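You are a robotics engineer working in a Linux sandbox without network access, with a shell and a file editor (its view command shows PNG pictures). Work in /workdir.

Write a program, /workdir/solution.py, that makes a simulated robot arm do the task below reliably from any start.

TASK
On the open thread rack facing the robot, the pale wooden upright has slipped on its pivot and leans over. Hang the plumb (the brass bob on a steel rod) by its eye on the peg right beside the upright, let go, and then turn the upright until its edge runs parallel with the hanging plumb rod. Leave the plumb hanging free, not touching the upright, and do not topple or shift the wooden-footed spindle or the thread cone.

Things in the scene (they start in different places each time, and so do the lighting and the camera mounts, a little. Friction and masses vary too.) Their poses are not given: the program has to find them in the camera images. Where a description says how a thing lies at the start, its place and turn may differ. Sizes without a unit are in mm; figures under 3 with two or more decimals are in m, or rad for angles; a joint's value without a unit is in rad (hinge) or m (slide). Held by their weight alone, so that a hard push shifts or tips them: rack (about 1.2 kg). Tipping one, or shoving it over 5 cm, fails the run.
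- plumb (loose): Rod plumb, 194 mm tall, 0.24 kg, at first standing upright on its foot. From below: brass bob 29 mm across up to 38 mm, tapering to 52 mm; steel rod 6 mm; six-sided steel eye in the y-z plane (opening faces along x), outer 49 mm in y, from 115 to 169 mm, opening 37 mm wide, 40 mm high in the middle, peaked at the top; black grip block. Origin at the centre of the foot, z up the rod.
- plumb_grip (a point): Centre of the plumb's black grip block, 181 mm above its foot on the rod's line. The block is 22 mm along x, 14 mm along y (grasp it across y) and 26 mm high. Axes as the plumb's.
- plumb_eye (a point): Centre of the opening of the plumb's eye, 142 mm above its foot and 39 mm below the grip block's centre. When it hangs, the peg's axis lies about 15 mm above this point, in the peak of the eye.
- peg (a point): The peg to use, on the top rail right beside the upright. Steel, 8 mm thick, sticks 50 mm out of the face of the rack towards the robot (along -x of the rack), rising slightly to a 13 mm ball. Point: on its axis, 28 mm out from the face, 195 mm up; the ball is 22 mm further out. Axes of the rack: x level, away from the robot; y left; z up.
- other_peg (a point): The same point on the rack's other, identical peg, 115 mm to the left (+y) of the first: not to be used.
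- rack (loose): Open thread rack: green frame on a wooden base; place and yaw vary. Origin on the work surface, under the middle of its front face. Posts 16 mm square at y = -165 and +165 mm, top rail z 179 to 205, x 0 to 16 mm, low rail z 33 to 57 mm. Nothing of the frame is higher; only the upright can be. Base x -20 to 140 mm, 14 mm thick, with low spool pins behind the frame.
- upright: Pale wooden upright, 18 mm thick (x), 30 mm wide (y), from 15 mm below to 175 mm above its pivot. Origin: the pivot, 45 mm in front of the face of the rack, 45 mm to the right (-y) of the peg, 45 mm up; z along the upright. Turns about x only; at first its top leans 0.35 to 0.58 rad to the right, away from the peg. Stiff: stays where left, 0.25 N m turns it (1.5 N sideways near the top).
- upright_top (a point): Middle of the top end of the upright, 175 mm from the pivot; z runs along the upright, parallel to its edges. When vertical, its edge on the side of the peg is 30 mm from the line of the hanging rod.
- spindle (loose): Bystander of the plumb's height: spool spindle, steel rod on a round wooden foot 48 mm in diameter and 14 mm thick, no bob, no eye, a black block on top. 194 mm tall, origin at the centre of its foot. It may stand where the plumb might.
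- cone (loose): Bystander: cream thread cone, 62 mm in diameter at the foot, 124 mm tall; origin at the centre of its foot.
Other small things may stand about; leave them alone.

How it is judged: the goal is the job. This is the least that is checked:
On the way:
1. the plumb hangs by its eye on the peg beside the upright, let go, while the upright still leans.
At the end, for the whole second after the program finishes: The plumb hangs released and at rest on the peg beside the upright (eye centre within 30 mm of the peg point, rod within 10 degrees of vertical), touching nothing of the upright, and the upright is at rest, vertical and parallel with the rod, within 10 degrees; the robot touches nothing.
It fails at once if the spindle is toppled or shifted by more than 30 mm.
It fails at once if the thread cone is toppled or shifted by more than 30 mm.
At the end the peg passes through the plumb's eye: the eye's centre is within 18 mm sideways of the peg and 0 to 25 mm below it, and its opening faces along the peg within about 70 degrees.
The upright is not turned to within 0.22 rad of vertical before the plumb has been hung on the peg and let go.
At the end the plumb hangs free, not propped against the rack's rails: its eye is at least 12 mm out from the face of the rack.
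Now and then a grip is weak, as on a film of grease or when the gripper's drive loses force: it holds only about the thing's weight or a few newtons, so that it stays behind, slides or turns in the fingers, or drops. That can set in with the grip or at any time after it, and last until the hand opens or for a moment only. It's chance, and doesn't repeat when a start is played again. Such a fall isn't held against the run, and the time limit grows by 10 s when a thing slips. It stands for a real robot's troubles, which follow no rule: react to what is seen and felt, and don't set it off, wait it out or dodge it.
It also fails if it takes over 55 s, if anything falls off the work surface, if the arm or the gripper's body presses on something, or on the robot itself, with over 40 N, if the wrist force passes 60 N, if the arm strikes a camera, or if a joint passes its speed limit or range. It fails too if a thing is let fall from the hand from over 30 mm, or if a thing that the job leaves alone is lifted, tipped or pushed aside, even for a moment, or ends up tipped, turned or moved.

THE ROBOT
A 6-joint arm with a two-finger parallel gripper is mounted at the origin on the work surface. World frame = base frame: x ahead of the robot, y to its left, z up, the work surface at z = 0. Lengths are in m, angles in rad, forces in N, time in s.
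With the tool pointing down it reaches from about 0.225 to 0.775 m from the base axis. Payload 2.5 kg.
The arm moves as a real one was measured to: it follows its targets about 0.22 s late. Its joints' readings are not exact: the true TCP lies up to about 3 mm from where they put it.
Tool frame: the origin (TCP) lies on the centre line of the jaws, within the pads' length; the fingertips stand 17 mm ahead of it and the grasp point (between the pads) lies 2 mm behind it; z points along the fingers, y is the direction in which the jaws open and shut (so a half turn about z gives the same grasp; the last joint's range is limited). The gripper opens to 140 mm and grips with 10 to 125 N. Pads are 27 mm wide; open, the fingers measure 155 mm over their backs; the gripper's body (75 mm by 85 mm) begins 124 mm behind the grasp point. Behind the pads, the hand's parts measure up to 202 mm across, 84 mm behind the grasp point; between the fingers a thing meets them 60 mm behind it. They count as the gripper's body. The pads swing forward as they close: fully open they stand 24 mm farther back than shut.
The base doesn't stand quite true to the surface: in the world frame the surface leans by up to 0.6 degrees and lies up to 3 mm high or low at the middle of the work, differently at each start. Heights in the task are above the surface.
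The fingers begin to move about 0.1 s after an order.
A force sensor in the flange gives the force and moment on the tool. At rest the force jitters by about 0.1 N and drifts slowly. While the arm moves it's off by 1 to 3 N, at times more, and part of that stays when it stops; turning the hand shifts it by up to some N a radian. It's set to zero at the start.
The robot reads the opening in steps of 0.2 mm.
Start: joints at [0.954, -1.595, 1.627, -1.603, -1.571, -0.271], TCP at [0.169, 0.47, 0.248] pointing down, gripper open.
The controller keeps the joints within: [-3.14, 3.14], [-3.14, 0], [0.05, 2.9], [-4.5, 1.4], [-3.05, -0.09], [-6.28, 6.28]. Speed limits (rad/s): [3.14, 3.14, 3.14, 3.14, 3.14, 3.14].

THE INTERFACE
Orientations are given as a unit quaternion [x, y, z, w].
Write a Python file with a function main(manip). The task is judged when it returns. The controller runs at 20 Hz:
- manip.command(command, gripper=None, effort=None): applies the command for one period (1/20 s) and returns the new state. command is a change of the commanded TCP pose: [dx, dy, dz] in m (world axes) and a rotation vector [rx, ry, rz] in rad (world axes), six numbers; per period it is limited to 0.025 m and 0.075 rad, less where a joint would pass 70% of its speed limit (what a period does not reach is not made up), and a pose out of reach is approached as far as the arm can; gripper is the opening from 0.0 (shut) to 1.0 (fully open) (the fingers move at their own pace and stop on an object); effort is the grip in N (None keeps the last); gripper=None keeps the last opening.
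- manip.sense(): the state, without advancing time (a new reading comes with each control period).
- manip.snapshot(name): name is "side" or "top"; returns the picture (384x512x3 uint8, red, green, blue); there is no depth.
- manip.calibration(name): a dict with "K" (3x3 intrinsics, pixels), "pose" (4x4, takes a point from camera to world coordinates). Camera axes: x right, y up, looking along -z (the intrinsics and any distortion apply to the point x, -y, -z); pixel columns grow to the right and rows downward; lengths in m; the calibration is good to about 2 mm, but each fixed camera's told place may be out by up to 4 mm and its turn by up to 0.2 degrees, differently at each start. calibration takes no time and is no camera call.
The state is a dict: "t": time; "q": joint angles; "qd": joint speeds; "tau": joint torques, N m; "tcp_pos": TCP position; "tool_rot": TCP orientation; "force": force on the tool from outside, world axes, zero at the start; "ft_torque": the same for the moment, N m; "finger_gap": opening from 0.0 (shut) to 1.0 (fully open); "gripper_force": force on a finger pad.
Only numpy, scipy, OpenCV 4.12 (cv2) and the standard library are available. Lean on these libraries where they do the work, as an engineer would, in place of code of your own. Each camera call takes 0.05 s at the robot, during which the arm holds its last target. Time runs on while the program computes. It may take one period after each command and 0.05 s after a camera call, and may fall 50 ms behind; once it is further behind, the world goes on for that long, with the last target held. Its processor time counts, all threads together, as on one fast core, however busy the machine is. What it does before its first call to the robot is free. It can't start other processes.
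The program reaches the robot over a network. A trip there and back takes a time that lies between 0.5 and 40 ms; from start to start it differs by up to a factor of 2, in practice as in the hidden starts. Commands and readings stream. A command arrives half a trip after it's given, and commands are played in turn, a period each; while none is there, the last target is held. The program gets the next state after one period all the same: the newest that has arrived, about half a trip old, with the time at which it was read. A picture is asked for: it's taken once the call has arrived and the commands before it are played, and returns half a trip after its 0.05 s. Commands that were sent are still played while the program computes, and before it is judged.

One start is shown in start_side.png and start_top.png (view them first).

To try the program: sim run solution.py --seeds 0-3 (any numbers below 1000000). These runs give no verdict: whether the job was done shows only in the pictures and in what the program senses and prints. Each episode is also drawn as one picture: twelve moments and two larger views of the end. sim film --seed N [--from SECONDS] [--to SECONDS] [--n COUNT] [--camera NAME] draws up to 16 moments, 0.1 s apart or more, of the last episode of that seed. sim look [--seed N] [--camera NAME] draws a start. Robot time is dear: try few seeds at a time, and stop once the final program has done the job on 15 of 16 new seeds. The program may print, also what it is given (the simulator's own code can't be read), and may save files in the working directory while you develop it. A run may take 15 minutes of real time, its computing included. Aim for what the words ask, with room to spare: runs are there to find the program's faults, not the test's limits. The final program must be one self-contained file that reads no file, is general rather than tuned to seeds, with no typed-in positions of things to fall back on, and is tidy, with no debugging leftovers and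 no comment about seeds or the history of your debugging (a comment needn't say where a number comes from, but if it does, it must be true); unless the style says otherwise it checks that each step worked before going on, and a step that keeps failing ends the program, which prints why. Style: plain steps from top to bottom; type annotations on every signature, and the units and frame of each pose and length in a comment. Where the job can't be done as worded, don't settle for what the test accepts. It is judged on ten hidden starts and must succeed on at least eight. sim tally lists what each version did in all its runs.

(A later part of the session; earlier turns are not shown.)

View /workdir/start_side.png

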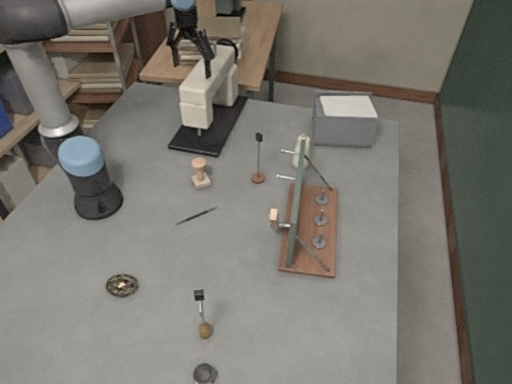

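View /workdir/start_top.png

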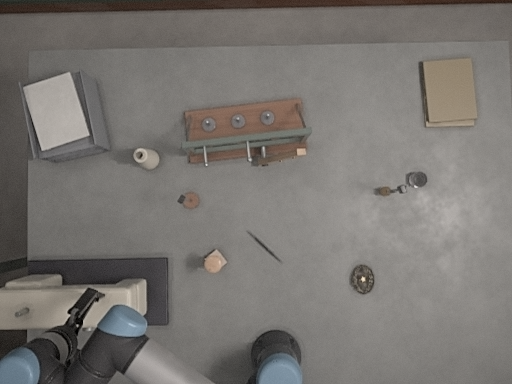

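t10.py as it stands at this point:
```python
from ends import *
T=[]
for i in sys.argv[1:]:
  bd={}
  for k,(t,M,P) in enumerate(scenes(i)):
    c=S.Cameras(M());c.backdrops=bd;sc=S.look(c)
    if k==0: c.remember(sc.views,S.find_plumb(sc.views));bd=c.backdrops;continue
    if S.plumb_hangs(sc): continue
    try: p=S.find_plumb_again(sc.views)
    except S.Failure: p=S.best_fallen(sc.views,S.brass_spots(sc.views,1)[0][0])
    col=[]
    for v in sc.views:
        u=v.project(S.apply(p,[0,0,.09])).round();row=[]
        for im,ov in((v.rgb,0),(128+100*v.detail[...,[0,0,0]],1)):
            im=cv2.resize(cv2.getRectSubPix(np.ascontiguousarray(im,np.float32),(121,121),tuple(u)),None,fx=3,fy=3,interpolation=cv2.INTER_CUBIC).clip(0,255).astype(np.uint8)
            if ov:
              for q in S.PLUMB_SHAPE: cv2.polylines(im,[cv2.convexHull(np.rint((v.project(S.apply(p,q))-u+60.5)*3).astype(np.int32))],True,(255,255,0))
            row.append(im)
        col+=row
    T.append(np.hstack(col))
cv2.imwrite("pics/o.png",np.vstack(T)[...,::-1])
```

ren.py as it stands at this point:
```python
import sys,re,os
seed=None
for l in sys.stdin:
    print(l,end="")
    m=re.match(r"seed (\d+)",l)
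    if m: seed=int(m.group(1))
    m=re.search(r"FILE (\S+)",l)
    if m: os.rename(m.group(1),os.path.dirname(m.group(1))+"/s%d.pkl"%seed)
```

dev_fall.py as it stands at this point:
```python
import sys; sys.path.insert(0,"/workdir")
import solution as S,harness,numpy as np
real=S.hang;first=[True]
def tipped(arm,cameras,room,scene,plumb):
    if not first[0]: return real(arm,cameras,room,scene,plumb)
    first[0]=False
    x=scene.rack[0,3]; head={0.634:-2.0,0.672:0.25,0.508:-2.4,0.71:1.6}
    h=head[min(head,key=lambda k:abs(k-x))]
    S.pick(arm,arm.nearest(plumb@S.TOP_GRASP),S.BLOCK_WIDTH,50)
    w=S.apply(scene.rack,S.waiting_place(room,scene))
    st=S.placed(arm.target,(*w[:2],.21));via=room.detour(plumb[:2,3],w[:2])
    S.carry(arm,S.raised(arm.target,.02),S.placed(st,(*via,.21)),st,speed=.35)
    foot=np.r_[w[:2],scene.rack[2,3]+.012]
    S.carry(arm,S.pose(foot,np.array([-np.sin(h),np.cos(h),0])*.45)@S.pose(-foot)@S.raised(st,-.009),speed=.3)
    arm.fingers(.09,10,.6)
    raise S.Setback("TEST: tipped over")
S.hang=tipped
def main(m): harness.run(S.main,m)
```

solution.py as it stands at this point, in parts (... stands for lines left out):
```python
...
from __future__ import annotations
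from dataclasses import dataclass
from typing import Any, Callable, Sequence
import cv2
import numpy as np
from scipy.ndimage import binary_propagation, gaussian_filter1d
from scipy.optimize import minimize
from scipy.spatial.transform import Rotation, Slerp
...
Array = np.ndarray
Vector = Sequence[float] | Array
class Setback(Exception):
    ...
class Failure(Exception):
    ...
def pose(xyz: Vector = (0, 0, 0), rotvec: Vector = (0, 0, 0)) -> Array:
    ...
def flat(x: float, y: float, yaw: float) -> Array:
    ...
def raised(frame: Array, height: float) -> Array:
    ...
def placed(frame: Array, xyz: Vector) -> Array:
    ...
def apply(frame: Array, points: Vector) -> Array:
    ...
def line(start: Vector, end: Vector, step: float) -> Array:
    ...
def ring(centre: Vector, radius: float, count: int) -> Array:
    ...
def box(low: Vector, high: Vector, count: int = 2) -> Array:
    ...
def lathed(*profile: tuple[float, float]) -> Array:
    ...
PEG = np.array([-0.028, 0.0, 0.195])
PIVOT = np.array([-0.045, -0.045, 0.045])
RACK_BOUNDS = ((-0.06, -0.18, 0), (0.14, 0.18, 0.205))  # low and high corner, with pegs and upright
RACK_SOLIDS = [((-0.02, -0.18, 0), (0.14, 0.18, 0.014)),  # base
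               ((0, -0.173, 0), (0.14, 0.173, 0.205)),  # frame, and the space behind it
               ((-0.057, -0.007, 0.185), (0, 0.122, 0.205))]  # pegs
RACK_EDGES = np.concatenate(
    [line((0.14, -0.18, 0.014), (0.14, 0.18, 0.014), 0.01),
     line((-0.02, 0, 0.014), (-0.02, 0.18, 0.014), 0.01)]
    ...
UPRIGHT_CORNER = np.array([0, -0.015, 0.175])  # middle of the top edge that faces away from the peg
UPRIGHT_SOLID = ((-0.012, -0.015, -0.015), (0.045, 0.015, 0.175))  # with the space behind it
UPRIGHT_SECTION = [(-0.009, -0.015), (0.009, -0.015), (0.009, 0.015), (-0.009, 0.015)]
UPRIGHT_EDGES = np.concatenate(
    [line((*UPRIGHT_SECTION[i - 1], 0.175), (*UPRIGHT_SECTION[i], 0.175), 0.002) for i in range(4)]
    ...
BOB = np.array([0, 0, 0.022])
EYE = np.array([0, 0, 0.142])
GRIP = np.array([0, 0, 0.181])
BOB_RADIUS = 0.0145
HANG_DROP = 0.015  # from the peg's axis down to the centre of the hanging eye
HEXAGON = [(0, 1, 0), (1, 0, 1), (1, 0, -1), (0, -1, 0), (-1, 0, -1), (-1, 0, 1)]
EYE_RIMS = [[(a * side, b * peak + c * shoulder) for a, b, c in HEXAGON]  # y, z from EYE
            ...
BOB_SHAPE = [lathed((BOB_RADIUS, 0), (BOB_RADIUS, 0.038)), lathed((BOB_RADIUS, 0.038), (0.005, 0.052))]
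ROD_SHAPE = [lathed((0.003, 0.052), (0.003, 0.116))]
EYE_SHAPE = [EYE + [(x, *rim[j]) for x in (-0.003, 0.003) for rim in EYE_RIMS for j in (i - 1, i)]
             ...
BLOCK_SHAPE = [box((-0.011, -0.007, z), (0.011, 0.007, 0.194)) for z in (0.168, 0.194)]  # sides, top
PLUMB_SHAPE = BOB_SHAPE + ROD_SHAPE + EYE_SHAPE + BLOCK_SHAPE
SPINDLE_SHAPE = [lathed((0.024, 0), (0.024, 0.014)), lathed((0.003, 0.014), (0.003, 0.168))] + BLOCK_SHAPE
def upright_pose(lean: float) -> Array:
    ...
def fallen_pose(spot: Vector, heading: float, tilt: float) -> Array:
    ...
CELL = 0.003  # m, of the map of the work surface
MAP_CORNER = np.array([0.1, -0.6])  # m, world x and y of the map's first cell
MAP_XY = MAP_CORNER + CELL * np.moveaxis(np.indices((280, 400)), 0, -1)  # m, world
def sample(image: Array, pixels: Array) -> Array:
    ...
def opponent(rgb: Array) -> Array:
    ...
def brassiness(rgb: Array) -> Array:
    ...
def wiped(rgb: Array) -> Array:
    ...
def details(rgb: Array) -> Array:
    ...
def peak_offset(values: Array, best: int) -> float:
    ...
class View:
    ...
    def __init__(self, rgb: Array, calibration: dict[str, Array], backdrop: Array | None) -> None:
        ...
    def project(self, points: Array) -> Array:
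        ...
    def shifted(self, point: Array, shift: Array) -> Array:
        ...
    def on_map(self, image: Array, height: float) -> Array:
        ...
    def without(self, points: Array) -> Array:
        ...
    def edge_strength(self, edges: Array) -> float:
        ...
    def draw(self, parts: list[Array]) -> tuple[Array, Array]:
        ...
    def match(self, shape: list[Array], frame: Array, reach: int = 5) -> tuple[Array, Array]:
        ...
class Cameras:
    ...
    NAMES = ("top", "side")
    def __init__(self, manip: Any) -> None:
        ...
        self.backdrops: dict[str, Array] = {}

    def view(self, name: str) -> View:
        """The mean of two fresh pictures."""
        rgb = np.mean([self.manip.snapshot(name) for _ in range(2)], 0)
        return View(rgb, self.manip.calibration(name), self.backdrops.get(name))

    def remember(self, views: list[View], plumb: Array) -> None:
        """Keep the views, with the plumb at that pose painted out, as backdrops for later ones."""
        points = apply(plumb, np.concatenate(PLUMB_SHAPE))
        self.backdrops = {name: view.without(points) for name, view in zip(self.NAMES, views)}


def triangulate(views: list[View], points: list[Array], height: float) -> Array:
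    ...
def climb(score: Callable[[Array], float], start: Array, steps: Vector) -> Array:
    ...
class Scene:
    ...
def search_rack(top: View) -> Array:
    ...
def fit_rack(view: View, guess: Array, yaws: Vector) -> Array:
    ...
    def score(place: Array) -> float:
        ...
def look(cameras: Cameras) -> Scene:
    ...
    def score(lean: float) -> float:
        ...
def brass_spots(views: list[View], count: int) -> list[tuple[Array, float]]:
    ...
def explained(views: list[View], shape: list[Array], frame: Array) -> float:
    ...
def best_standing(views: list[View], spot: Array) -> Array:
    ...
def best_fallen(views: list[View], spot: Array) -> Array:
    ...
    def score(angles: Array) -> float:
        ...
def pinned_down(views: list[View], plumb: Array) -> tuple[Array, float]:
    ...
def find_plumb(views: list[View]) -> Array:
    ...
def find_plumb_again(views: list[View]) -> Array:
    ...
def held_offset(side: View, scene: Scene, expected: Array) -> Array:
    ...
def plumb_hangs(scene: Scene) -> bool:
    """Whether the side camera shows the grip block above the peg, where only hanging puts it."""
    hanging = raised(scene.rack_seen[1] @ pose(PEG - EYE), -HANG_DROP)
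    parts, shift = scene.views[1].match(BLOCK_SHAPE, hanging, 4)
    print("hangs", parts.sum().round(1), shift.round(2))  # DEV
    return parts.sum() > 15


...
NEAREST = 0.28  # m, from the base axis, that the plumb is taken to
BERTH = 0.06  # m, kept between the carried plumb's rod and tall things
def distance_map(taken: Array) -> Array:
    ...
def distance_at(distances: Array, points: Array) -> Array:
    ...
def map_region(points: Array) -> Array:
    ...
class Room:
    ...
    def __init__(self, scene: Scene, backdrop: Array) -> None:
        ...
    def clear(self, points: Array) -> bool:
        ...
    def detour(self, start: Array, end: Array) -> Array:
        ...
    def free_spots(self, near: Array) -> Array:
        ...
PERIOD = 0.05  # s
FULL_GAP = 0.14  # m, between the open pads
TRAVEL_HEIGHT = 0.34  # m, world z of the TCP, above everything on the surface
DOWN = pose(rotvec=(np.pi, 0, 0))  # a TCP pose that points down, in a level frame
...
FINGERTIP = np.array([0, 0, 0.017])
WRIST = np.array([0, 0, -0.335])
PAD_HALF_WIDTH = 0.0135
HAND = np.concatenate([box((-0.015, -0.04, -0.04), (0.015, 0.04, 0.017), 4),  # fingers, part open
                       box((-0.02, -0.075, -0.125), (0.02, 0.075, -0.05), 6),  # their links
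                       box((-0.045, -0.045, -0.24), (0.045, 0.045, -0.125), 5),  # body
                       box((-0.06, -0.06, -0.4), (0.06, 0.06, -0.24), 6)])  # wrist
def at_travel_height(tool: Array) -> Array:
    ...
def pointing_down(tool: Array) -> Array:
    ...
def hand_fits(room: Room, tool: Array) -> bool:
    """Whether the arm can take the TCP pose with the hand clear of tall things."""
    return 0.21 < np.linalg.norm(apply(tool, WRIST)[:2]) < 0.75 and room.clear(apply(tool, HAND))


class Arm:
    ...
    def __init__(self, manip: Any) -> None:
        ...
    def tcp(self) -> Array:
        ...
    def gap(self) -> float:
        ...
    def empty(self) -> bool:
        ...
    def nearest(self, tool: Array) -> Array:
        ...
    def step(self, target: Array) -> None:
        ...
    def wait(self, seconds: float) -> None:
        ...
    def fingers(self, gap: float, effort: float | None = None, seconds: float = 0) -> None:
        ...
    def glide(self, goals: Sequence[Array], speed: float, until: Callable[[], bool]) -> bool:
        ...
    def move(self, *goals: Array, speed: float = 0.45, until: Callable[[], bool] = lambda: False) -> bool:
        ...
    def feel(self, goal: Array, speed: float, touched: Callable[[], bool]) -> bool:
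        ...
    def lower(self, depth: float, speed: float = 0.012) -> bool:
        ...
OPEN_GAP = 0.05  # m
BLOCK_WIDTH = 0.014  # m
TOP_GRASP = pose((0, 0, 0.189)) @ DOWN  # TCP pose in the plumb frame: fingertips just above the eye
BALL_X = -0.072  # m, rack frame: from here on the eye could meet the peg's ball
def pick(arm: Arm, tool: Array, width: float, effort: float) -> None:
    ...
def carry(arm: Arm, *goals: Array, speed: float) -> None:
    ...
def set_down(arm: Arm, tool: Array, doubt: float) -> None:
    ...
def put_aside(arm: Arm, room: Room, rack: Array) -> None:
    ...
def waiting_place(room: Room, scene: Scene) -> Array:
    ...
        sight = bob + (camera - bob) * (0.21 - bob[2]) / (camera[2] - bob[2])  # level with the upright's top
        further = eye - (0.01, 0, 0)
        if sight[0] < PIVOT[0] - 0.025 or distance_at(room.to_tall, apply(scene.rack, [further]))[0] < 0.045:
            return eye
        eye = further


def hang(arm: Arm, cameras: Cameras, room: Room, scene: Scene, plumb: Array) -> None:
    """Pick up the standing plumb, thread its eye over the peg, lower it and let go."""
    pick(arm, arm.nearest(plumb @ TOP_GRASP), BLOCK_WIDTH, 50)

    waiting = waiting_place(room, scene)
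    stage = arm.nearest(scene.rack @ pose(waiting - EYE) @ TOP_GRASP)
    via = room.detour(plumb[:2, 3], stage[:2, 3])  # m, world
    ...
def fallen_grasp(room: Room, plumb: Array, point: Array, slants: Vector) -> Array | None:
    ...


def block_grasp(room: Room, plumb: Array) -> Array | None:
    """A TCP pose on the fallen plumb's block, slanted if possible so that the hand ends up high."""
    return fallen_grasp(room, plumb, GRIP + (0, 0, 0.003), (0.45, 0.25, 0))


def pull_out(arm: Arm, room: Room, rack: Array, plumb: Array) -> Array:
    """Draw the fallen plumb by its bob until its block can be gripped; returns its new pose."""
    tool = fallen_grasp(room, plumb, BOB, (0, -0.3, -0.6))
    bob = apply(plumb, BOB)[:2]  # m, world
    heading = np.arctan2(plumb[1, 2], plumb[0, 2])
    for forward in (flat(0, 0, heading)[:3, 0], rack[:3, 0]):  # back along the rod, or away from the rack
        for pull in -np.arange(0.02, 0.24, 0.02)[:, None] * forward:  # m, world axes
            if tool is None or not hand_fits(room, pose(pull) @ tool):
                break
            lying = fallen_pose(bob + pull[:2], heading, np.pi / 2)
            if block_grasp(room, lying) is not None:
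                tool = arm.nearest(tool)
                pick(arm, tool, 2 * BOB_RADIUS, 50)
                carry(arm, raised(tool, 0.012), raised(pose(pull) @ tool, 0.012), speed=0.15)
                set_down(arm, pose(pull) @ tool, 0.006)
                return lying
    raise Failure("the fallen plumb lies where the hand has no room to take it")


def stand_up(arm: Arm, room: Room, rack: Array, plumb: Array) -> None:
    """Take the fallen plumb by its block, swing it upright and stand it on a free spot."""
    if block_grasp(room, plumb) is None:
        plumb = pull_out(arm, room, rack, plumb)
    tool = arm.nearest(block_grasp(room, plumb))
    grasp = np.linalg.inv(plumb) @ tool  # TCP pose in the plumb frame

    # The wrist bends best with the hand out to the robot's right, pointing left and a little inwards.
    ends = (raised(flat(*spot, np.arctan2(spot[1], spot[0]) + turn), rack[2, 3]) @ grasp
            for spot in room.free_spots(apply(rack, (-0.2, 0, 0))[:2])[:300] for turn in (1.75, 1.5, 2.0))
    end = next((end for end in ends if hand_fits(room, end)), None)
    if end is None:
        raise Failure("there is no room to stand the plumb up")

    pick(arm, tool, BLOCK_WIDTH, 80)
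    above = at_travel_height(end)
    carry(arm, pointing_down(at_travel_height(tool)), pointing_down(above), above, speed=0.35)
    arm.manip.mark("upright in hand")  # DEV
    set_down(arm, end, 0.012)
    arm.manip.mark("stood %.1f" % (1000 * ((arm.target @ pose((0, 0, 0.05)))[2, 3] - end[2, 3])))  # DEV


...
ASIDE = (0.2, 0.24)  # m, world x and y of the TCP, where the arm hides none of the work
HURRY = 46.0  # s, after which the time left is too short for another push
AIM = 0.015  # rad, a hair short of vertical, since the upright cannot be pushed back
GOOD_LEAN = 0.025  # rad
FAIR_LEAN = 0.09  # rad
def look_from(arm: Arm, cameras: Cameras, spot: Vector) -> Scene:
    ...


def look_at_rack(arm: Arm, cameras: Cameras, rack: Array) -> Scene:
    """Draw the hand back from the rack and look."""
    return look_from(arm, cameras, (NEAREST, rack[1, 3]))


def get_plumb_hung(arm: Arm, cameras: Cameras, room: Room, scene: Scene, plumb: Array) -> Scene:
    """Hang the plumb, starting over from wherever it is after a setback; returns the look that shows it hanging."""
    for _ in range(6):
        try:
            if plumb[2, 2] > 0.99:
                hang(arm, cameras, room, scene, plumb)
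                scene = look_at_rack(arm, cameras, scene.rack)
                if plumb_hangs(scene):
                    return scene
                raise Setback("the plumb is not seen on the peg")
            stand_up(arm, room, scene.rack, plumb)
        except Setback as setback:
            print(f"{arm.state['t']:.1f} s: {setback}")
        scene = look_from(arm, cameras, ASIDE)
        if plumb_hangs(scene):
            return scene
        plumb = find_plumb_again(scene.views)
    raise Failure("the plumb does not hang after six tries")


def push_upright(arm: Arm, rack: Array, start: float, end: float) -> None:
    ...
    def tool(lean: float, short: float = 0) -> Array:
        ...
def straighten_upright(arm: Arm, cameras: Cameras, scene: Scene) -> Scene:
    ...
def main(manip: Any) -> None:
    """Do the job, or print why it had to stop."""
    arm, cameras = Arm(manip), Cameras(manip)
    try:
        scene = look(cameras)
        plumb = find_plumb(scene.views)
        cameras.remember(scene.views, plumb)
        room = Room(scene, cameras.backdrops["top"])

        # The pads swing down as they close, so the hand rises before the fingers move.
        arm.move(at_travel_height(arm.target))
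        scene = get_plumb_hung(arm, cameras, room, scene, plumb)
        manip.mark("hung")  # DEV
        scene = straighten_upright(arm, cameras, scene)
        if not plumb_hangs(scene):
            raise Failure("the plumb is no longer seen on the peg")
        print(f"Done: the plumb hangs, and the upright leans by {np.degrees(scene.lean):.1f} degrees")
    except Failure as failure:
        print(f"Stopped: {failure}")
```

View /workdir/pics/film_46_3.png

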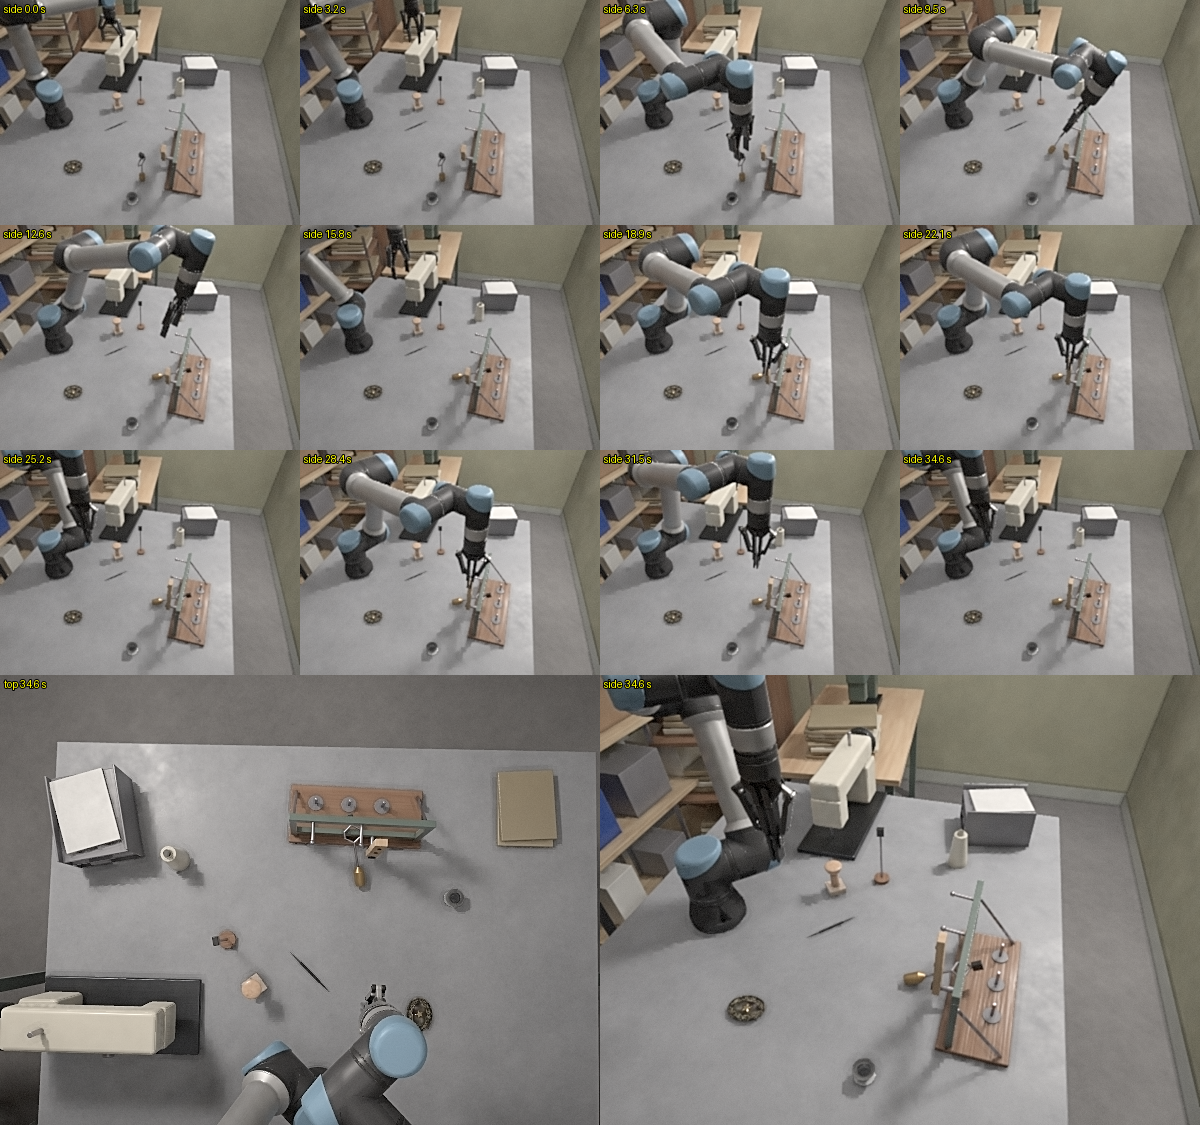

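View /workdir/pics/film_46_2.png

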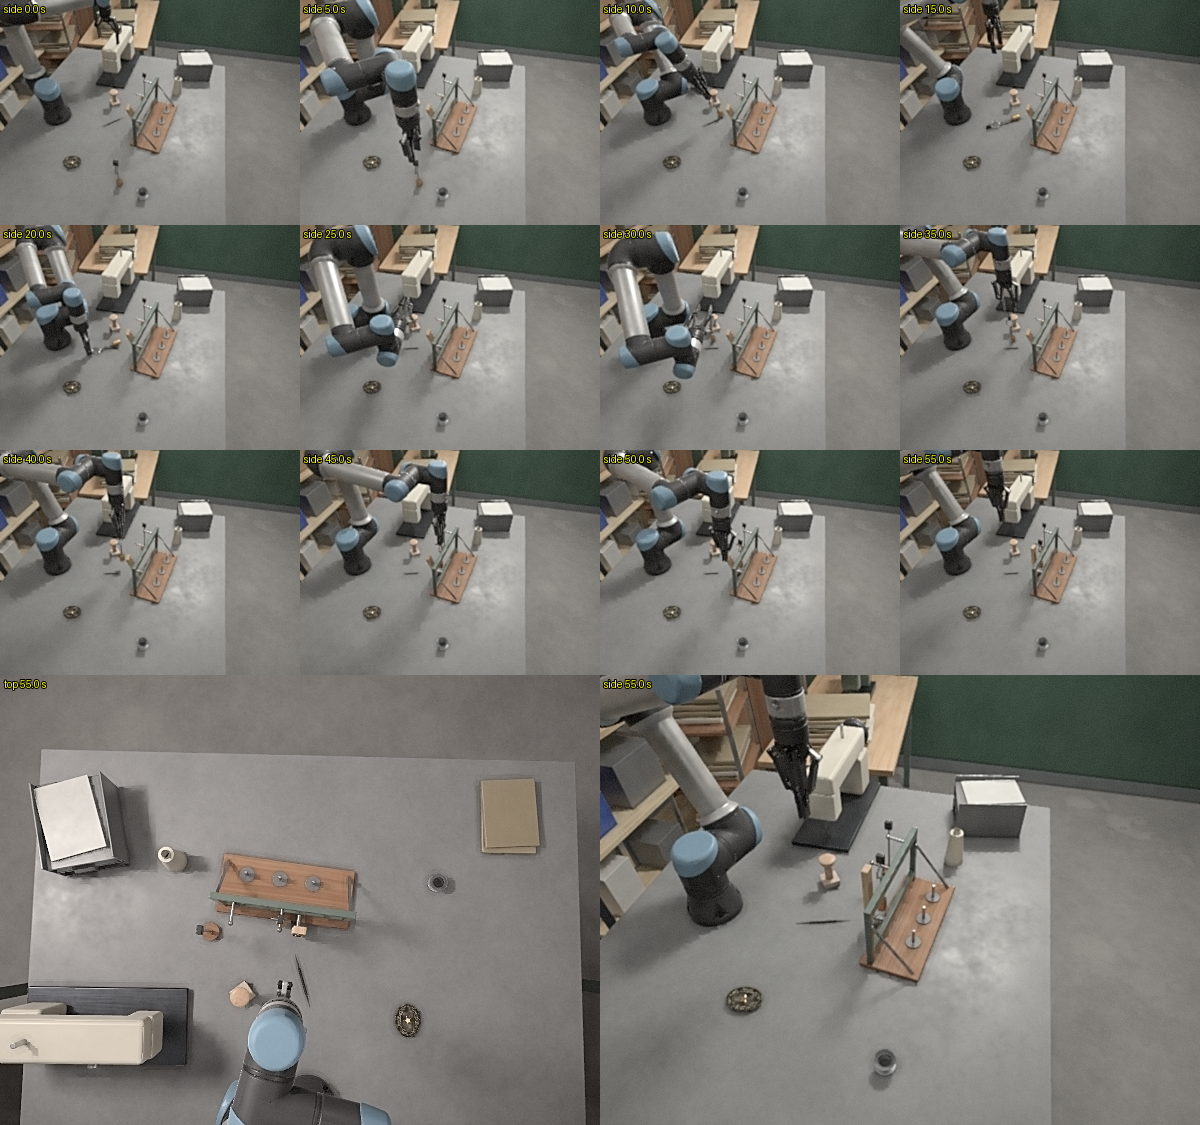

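```bash
cd /workdir; python3 - <<'E'
s=open("solution.py").read()
def rep(a,b,n=1):
    global s
    assert s.count(a)==n,(a,s.count(a))
    s=s.replace(a,b)
def between(a,b,new):
    global s
    i=s.index(a);j=s.index(b,i);s=s[:i]+new+s[j:]
rep('''    parts, shift = scene.views[1].match(BLOCK_SHAPE, hanging, 4)
''','''    parts, shift = scene.views[1].match(BLOCK_SHAPE, hanging)
''')
rep("    return parts.sum() > 15","    return parts.sum() > 22 and np.abs(shift).max() < 4")
rep("[:2]) < 0.75 and","[:2]) < 0.7 and")
rep('''plumb: Array) -> None:
    """Take the fallen plumb by its block, swing it upright and stand it on a free spot."""''','''plumb: Array) -> Array:
    """Take the fallen plumb by its block, swing it upright and stand it on a free spot; returns its new pose."""''')
rep('''- end[2, 3])))  # DEV
''','''- end[2, 3])))  # DEV
    return end @ np.linalg.inv(grasp)
''')
between("def get_plumb_hung","        except Setback",'''def get_plumb_hung(arm: Arm, cameras: Cameras, scene: Scene, plumb: Array) -> Scene:
    """Hang the plumb, starting over from wherever a setback leaves it; returns a look that shows it hanging."""
    for _ in range(5):
        room = Room(scene, cameras.backdrops["top"])
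        try:
            if plumb[2, 2] < 0.99:
                plumb = stand_up(arm, room, scene.rack, plumb)
            hang(arm, cameras, room, scene, plumb)
            scene = look_at_rack(arm, cameras, scene.rack)
            if plumb_hangs(scene):
                return scene
            raise Setback("the plumb is not seen on the peg")
''')
rep("after six tries","after five tries")
rep('''        room = Room(scene, cameras.backdrops["top"])

''','''
''')
rep("get_plumb_hung(arm, cameras, room, scene, plumb)","get_plumb_hung(arm, cameras, scene, plumb)")
open("solution.py","w").write(s)
s=open("dev_fall.py").read()
s=s.replace("0.672:0.25","0.672:0.0,0.703:0.5").replace("w=S.apply(scene.rack,S.waiting_place(room,scene))","w=S.apply(scene.rack,(-.165,.055,0))")
open("dev_fall.py","w").write(s)
E
python3 t10.py 3 | head -4
cat > dev_miss.py <<'E'
import sys; sys.path.insert(0,"/workdir")
import solution as S,harness,numpy as np
real=S.held_offset;first=[True];realw=S.waiting_place
def bad(side,scene,expected):
    if first[0] and scene.rack[1,3]>0.1:
        first[0]=False;return np.array([0,0,-.02])
    if first[0]:
        first[0]=False;return np.zeros(3)
    return real(side,scene,expected)
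def w(room,scene):
    return realw(room,scene)+((0,.02,0) if first[0] and scene.rack[1,3]<0.1 else (0,0,0))
S.held_offset=bad;S.waiting_place=w
def main(m): harness.run(S.main,m)
E
cp pics/o.png pics/o3.png
sim run dev_fall.py --seeds 3 | python3 ren.py | grep -v -e FILE -e printed; sim run dev_miss.py --seeds 12,20 | python3 ren.py | grep -v -e FILE -e printed
```

View /workdir/pics/o3.png

```text
hangs 19.0 [5.   2.46]
again [ 0.589 -0.102] [6.1, 38.3] [[0.563, -0.436, 0.702], [0.57, -0.099, 0.01]]
hangs 19.2 [5.  2.5]
again [ 0.589 -0.102] [7.0, 42.3] [[0.576, -0.011, 0.817], [0.569, -0.107, 0.007]]
seed 3: stopped at 65.00 s: out of time (65.0 s, 3.7 s of it while the program computed)
  peaks (forces smoothed over 0.04 s; joint_speed as a share of its limit): {'wrist_N': 22.14, 'joint_speed': 0.59}
    10.4 s: TEST: tipped over
    hangs 0.1 [-3.72 -0.18]
    again [ 0.544 -0.057] [7.1, 28.5] [[0.921, -0.091, 0.378], [0.52, -0.058, 0.012]]
    28.0 s: the fingers met something on the way down
    hangs 0.1 [ 5. -5.]
    again [ 0.391 -0.045] [5.5, 48.7] [[0.996, -0.089, 0.0], [0.367, -0.044, 0.014]]
    40.40 upright in hand [ 0.4748 -0.1172  0.3395] [-2.4 -1.6 -4.4] gap 9.6 gf 78
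    45.35 stood -1.0 [ 0.4731 -0.1661  0.183 ] [-2.  -1.  -2.4] gap 50.1 gf 0
    50.5 s: the plumb slipped out of the fingers
    hangs 0.1 [3.07 1.3 ]
    again [ 0.475 -0.102] [41.6, 5.1] [[0.0, 0.0, 1.0], [0.474, -0.107, -0.001]]
    61.02 stage [ 0.551  -0.1024  0.2415] [-2.8 -0.9 -2.5] gap 11.5 gf 50
    held [54.1 43.2 18.7] [1.99 1.94]
    offset [ 6.1 -2.7 -3.1]
    63.98 threaded False [ 0.6367 -0.0974  0.2445] [-3.4 -0.8 -2.5] gap 11.5 gf 50
seed 3 drawn, picture: /workdir/pics/film_47_3.png
1 run
seed 12: ran (43.54 s, 2.64 s of it while the program computed)
  peaks (forces smoothed over 0.04 s; joint_speed as a share of its limit): {'wrist_N': 15.49, 'joint_speed': 0.5}
    10.57 stage [0.4905 0.126  0.2415] [ 2.3 -1.4 -2.5] gap 11.8 gf 50
    offset [  0.   0. -20.]
    16.9 s: the plumb slid or turned in the fingers
    hangs 0.0 [ 5.   -1.85]
    again [0.49  0.135] [30.0, 7.2] [[0.0, 0.0, 1.0], [0.493, 0.139, -0.0]]
    25.62 stage [0.4908 0.1278 0.2416] [ 2.1 -0.3 -2.4] gap 11.6 gf 50
    held [39.3 23.4  2.7] [ 0.27 -0.4 ]
    offset [0.7 1.  0.9]
    28.67 threaded False [0.5805 0.1169 0.2406] [ 2.1 -1.1 -2.2] gap 11.6 gf 50
    30.67 lowered 14.0 [0.5817 0.1172 0.2269] [2.6 0.5 1.2] gap 11.6 gf 50
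    hangs 48.0 [-0.04  0.43]
    33.58 hung [0.28   0.1152 0.34  ] [ 2.2 -1.4  0.1] gap 40.0 gf 0
    37.12 push [ 0.5509 -0.0306  0.1965] [2.6 1.7 0.8] gap 5.0 gf 0
    39.17 pushed [0.558  0.0431 0.2232] [ 3.1  0.1 -0.8] gap 5.0 gf 1
    lean 0.390 0.015 0.015 [-0.   0.1  0. ]
    hangs 48.1 [-0.02  0.45]
    Done: the plumb hangs, and the upright leans by 0.9 degrees
seed 20: ran (53.63 s, 3.09 s of it while the program computed)
  peaks (forces smoothed over 0.04 s; joint_speed as a share of its limit): {'wrist_N': 22.17, 'joint_speed': 0.44}
    10.04 stage [ 0.3598 -0.0158  0.2415] [ 7.6 -2.6 -2.2] gap 11.8 gf 47
    offset [0. 0. 0.]
    12.65 threaded True [ 0.4332 -0.0163  0.2414] [ 7.1 -3.  -2.5] gap 11.6 gf 50
    20.8 s: the eye missed the peg
    hangs 0.2 [-5.    4.07]
    again [ 0.352 -0.018] [40.7, 5.2] [[0.0, 0.0, 1.0], [0.352, -0.019, -0.001]]
    29.41 stage [ 0.3604 -0.036   0.2417] [ 7.1 -2.6 -2.3] gap 11.8 gf 50
    held [40.4 23.9 10.3] [-0.6   1.08]
    offset [-1.2 -2.8 -1.9]
    32.52 threaded False [ 0.4629 -0.0339  0.2436] [ 7.  -2.6 -2.5] gap 11.8 gf 50
    34.62 lowered 15.2 [ 0.4641 -0.0335  0.2282] [ 7.9 -0.8 -0.4] gap 11.8 gf 50
    hangs 51.3 [0.14 0.33]
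    37.18 hung [ 0.28   -0.0366  0.34  ] [ 7.5 -2.8  0.3] gap 40.0 gf 0
    40.68 push [ 0.4462 -0.1828  0.1991] [  5.2 -12.3  -0. ] gap 5.0 gf 0
    42.63 pushed [ 0.4459 -0.1129  0.2231] [  5.4 -14.   -1. ] gap 5.0 gf 1
    lean 0.365 0.015 0.045 [-0.1  0.2 -0. ]
    48.29 push [ 0.4459 -0.1239  0.2233] [  5.3 -13.    0.3] gap 5.0 gf 0
    49.29 pushed [ 0.4459 -0.105   0.2239] [  5.8 -14.1  -1.5] gap 5.0 gf 1
    lean 0.015 -0.030 0.000 [-0.   0.2 -0. ]
    hangs 52.5 [0.09 0.48]
    Done: the plumb hangs, and the upright leans by 0.0 degrees
seed 12 drawn, picture: /workdir/pics/film_49_12.png
seed 20 drawn, picture: /workdir/pics/film_49_20.png
2 run
```

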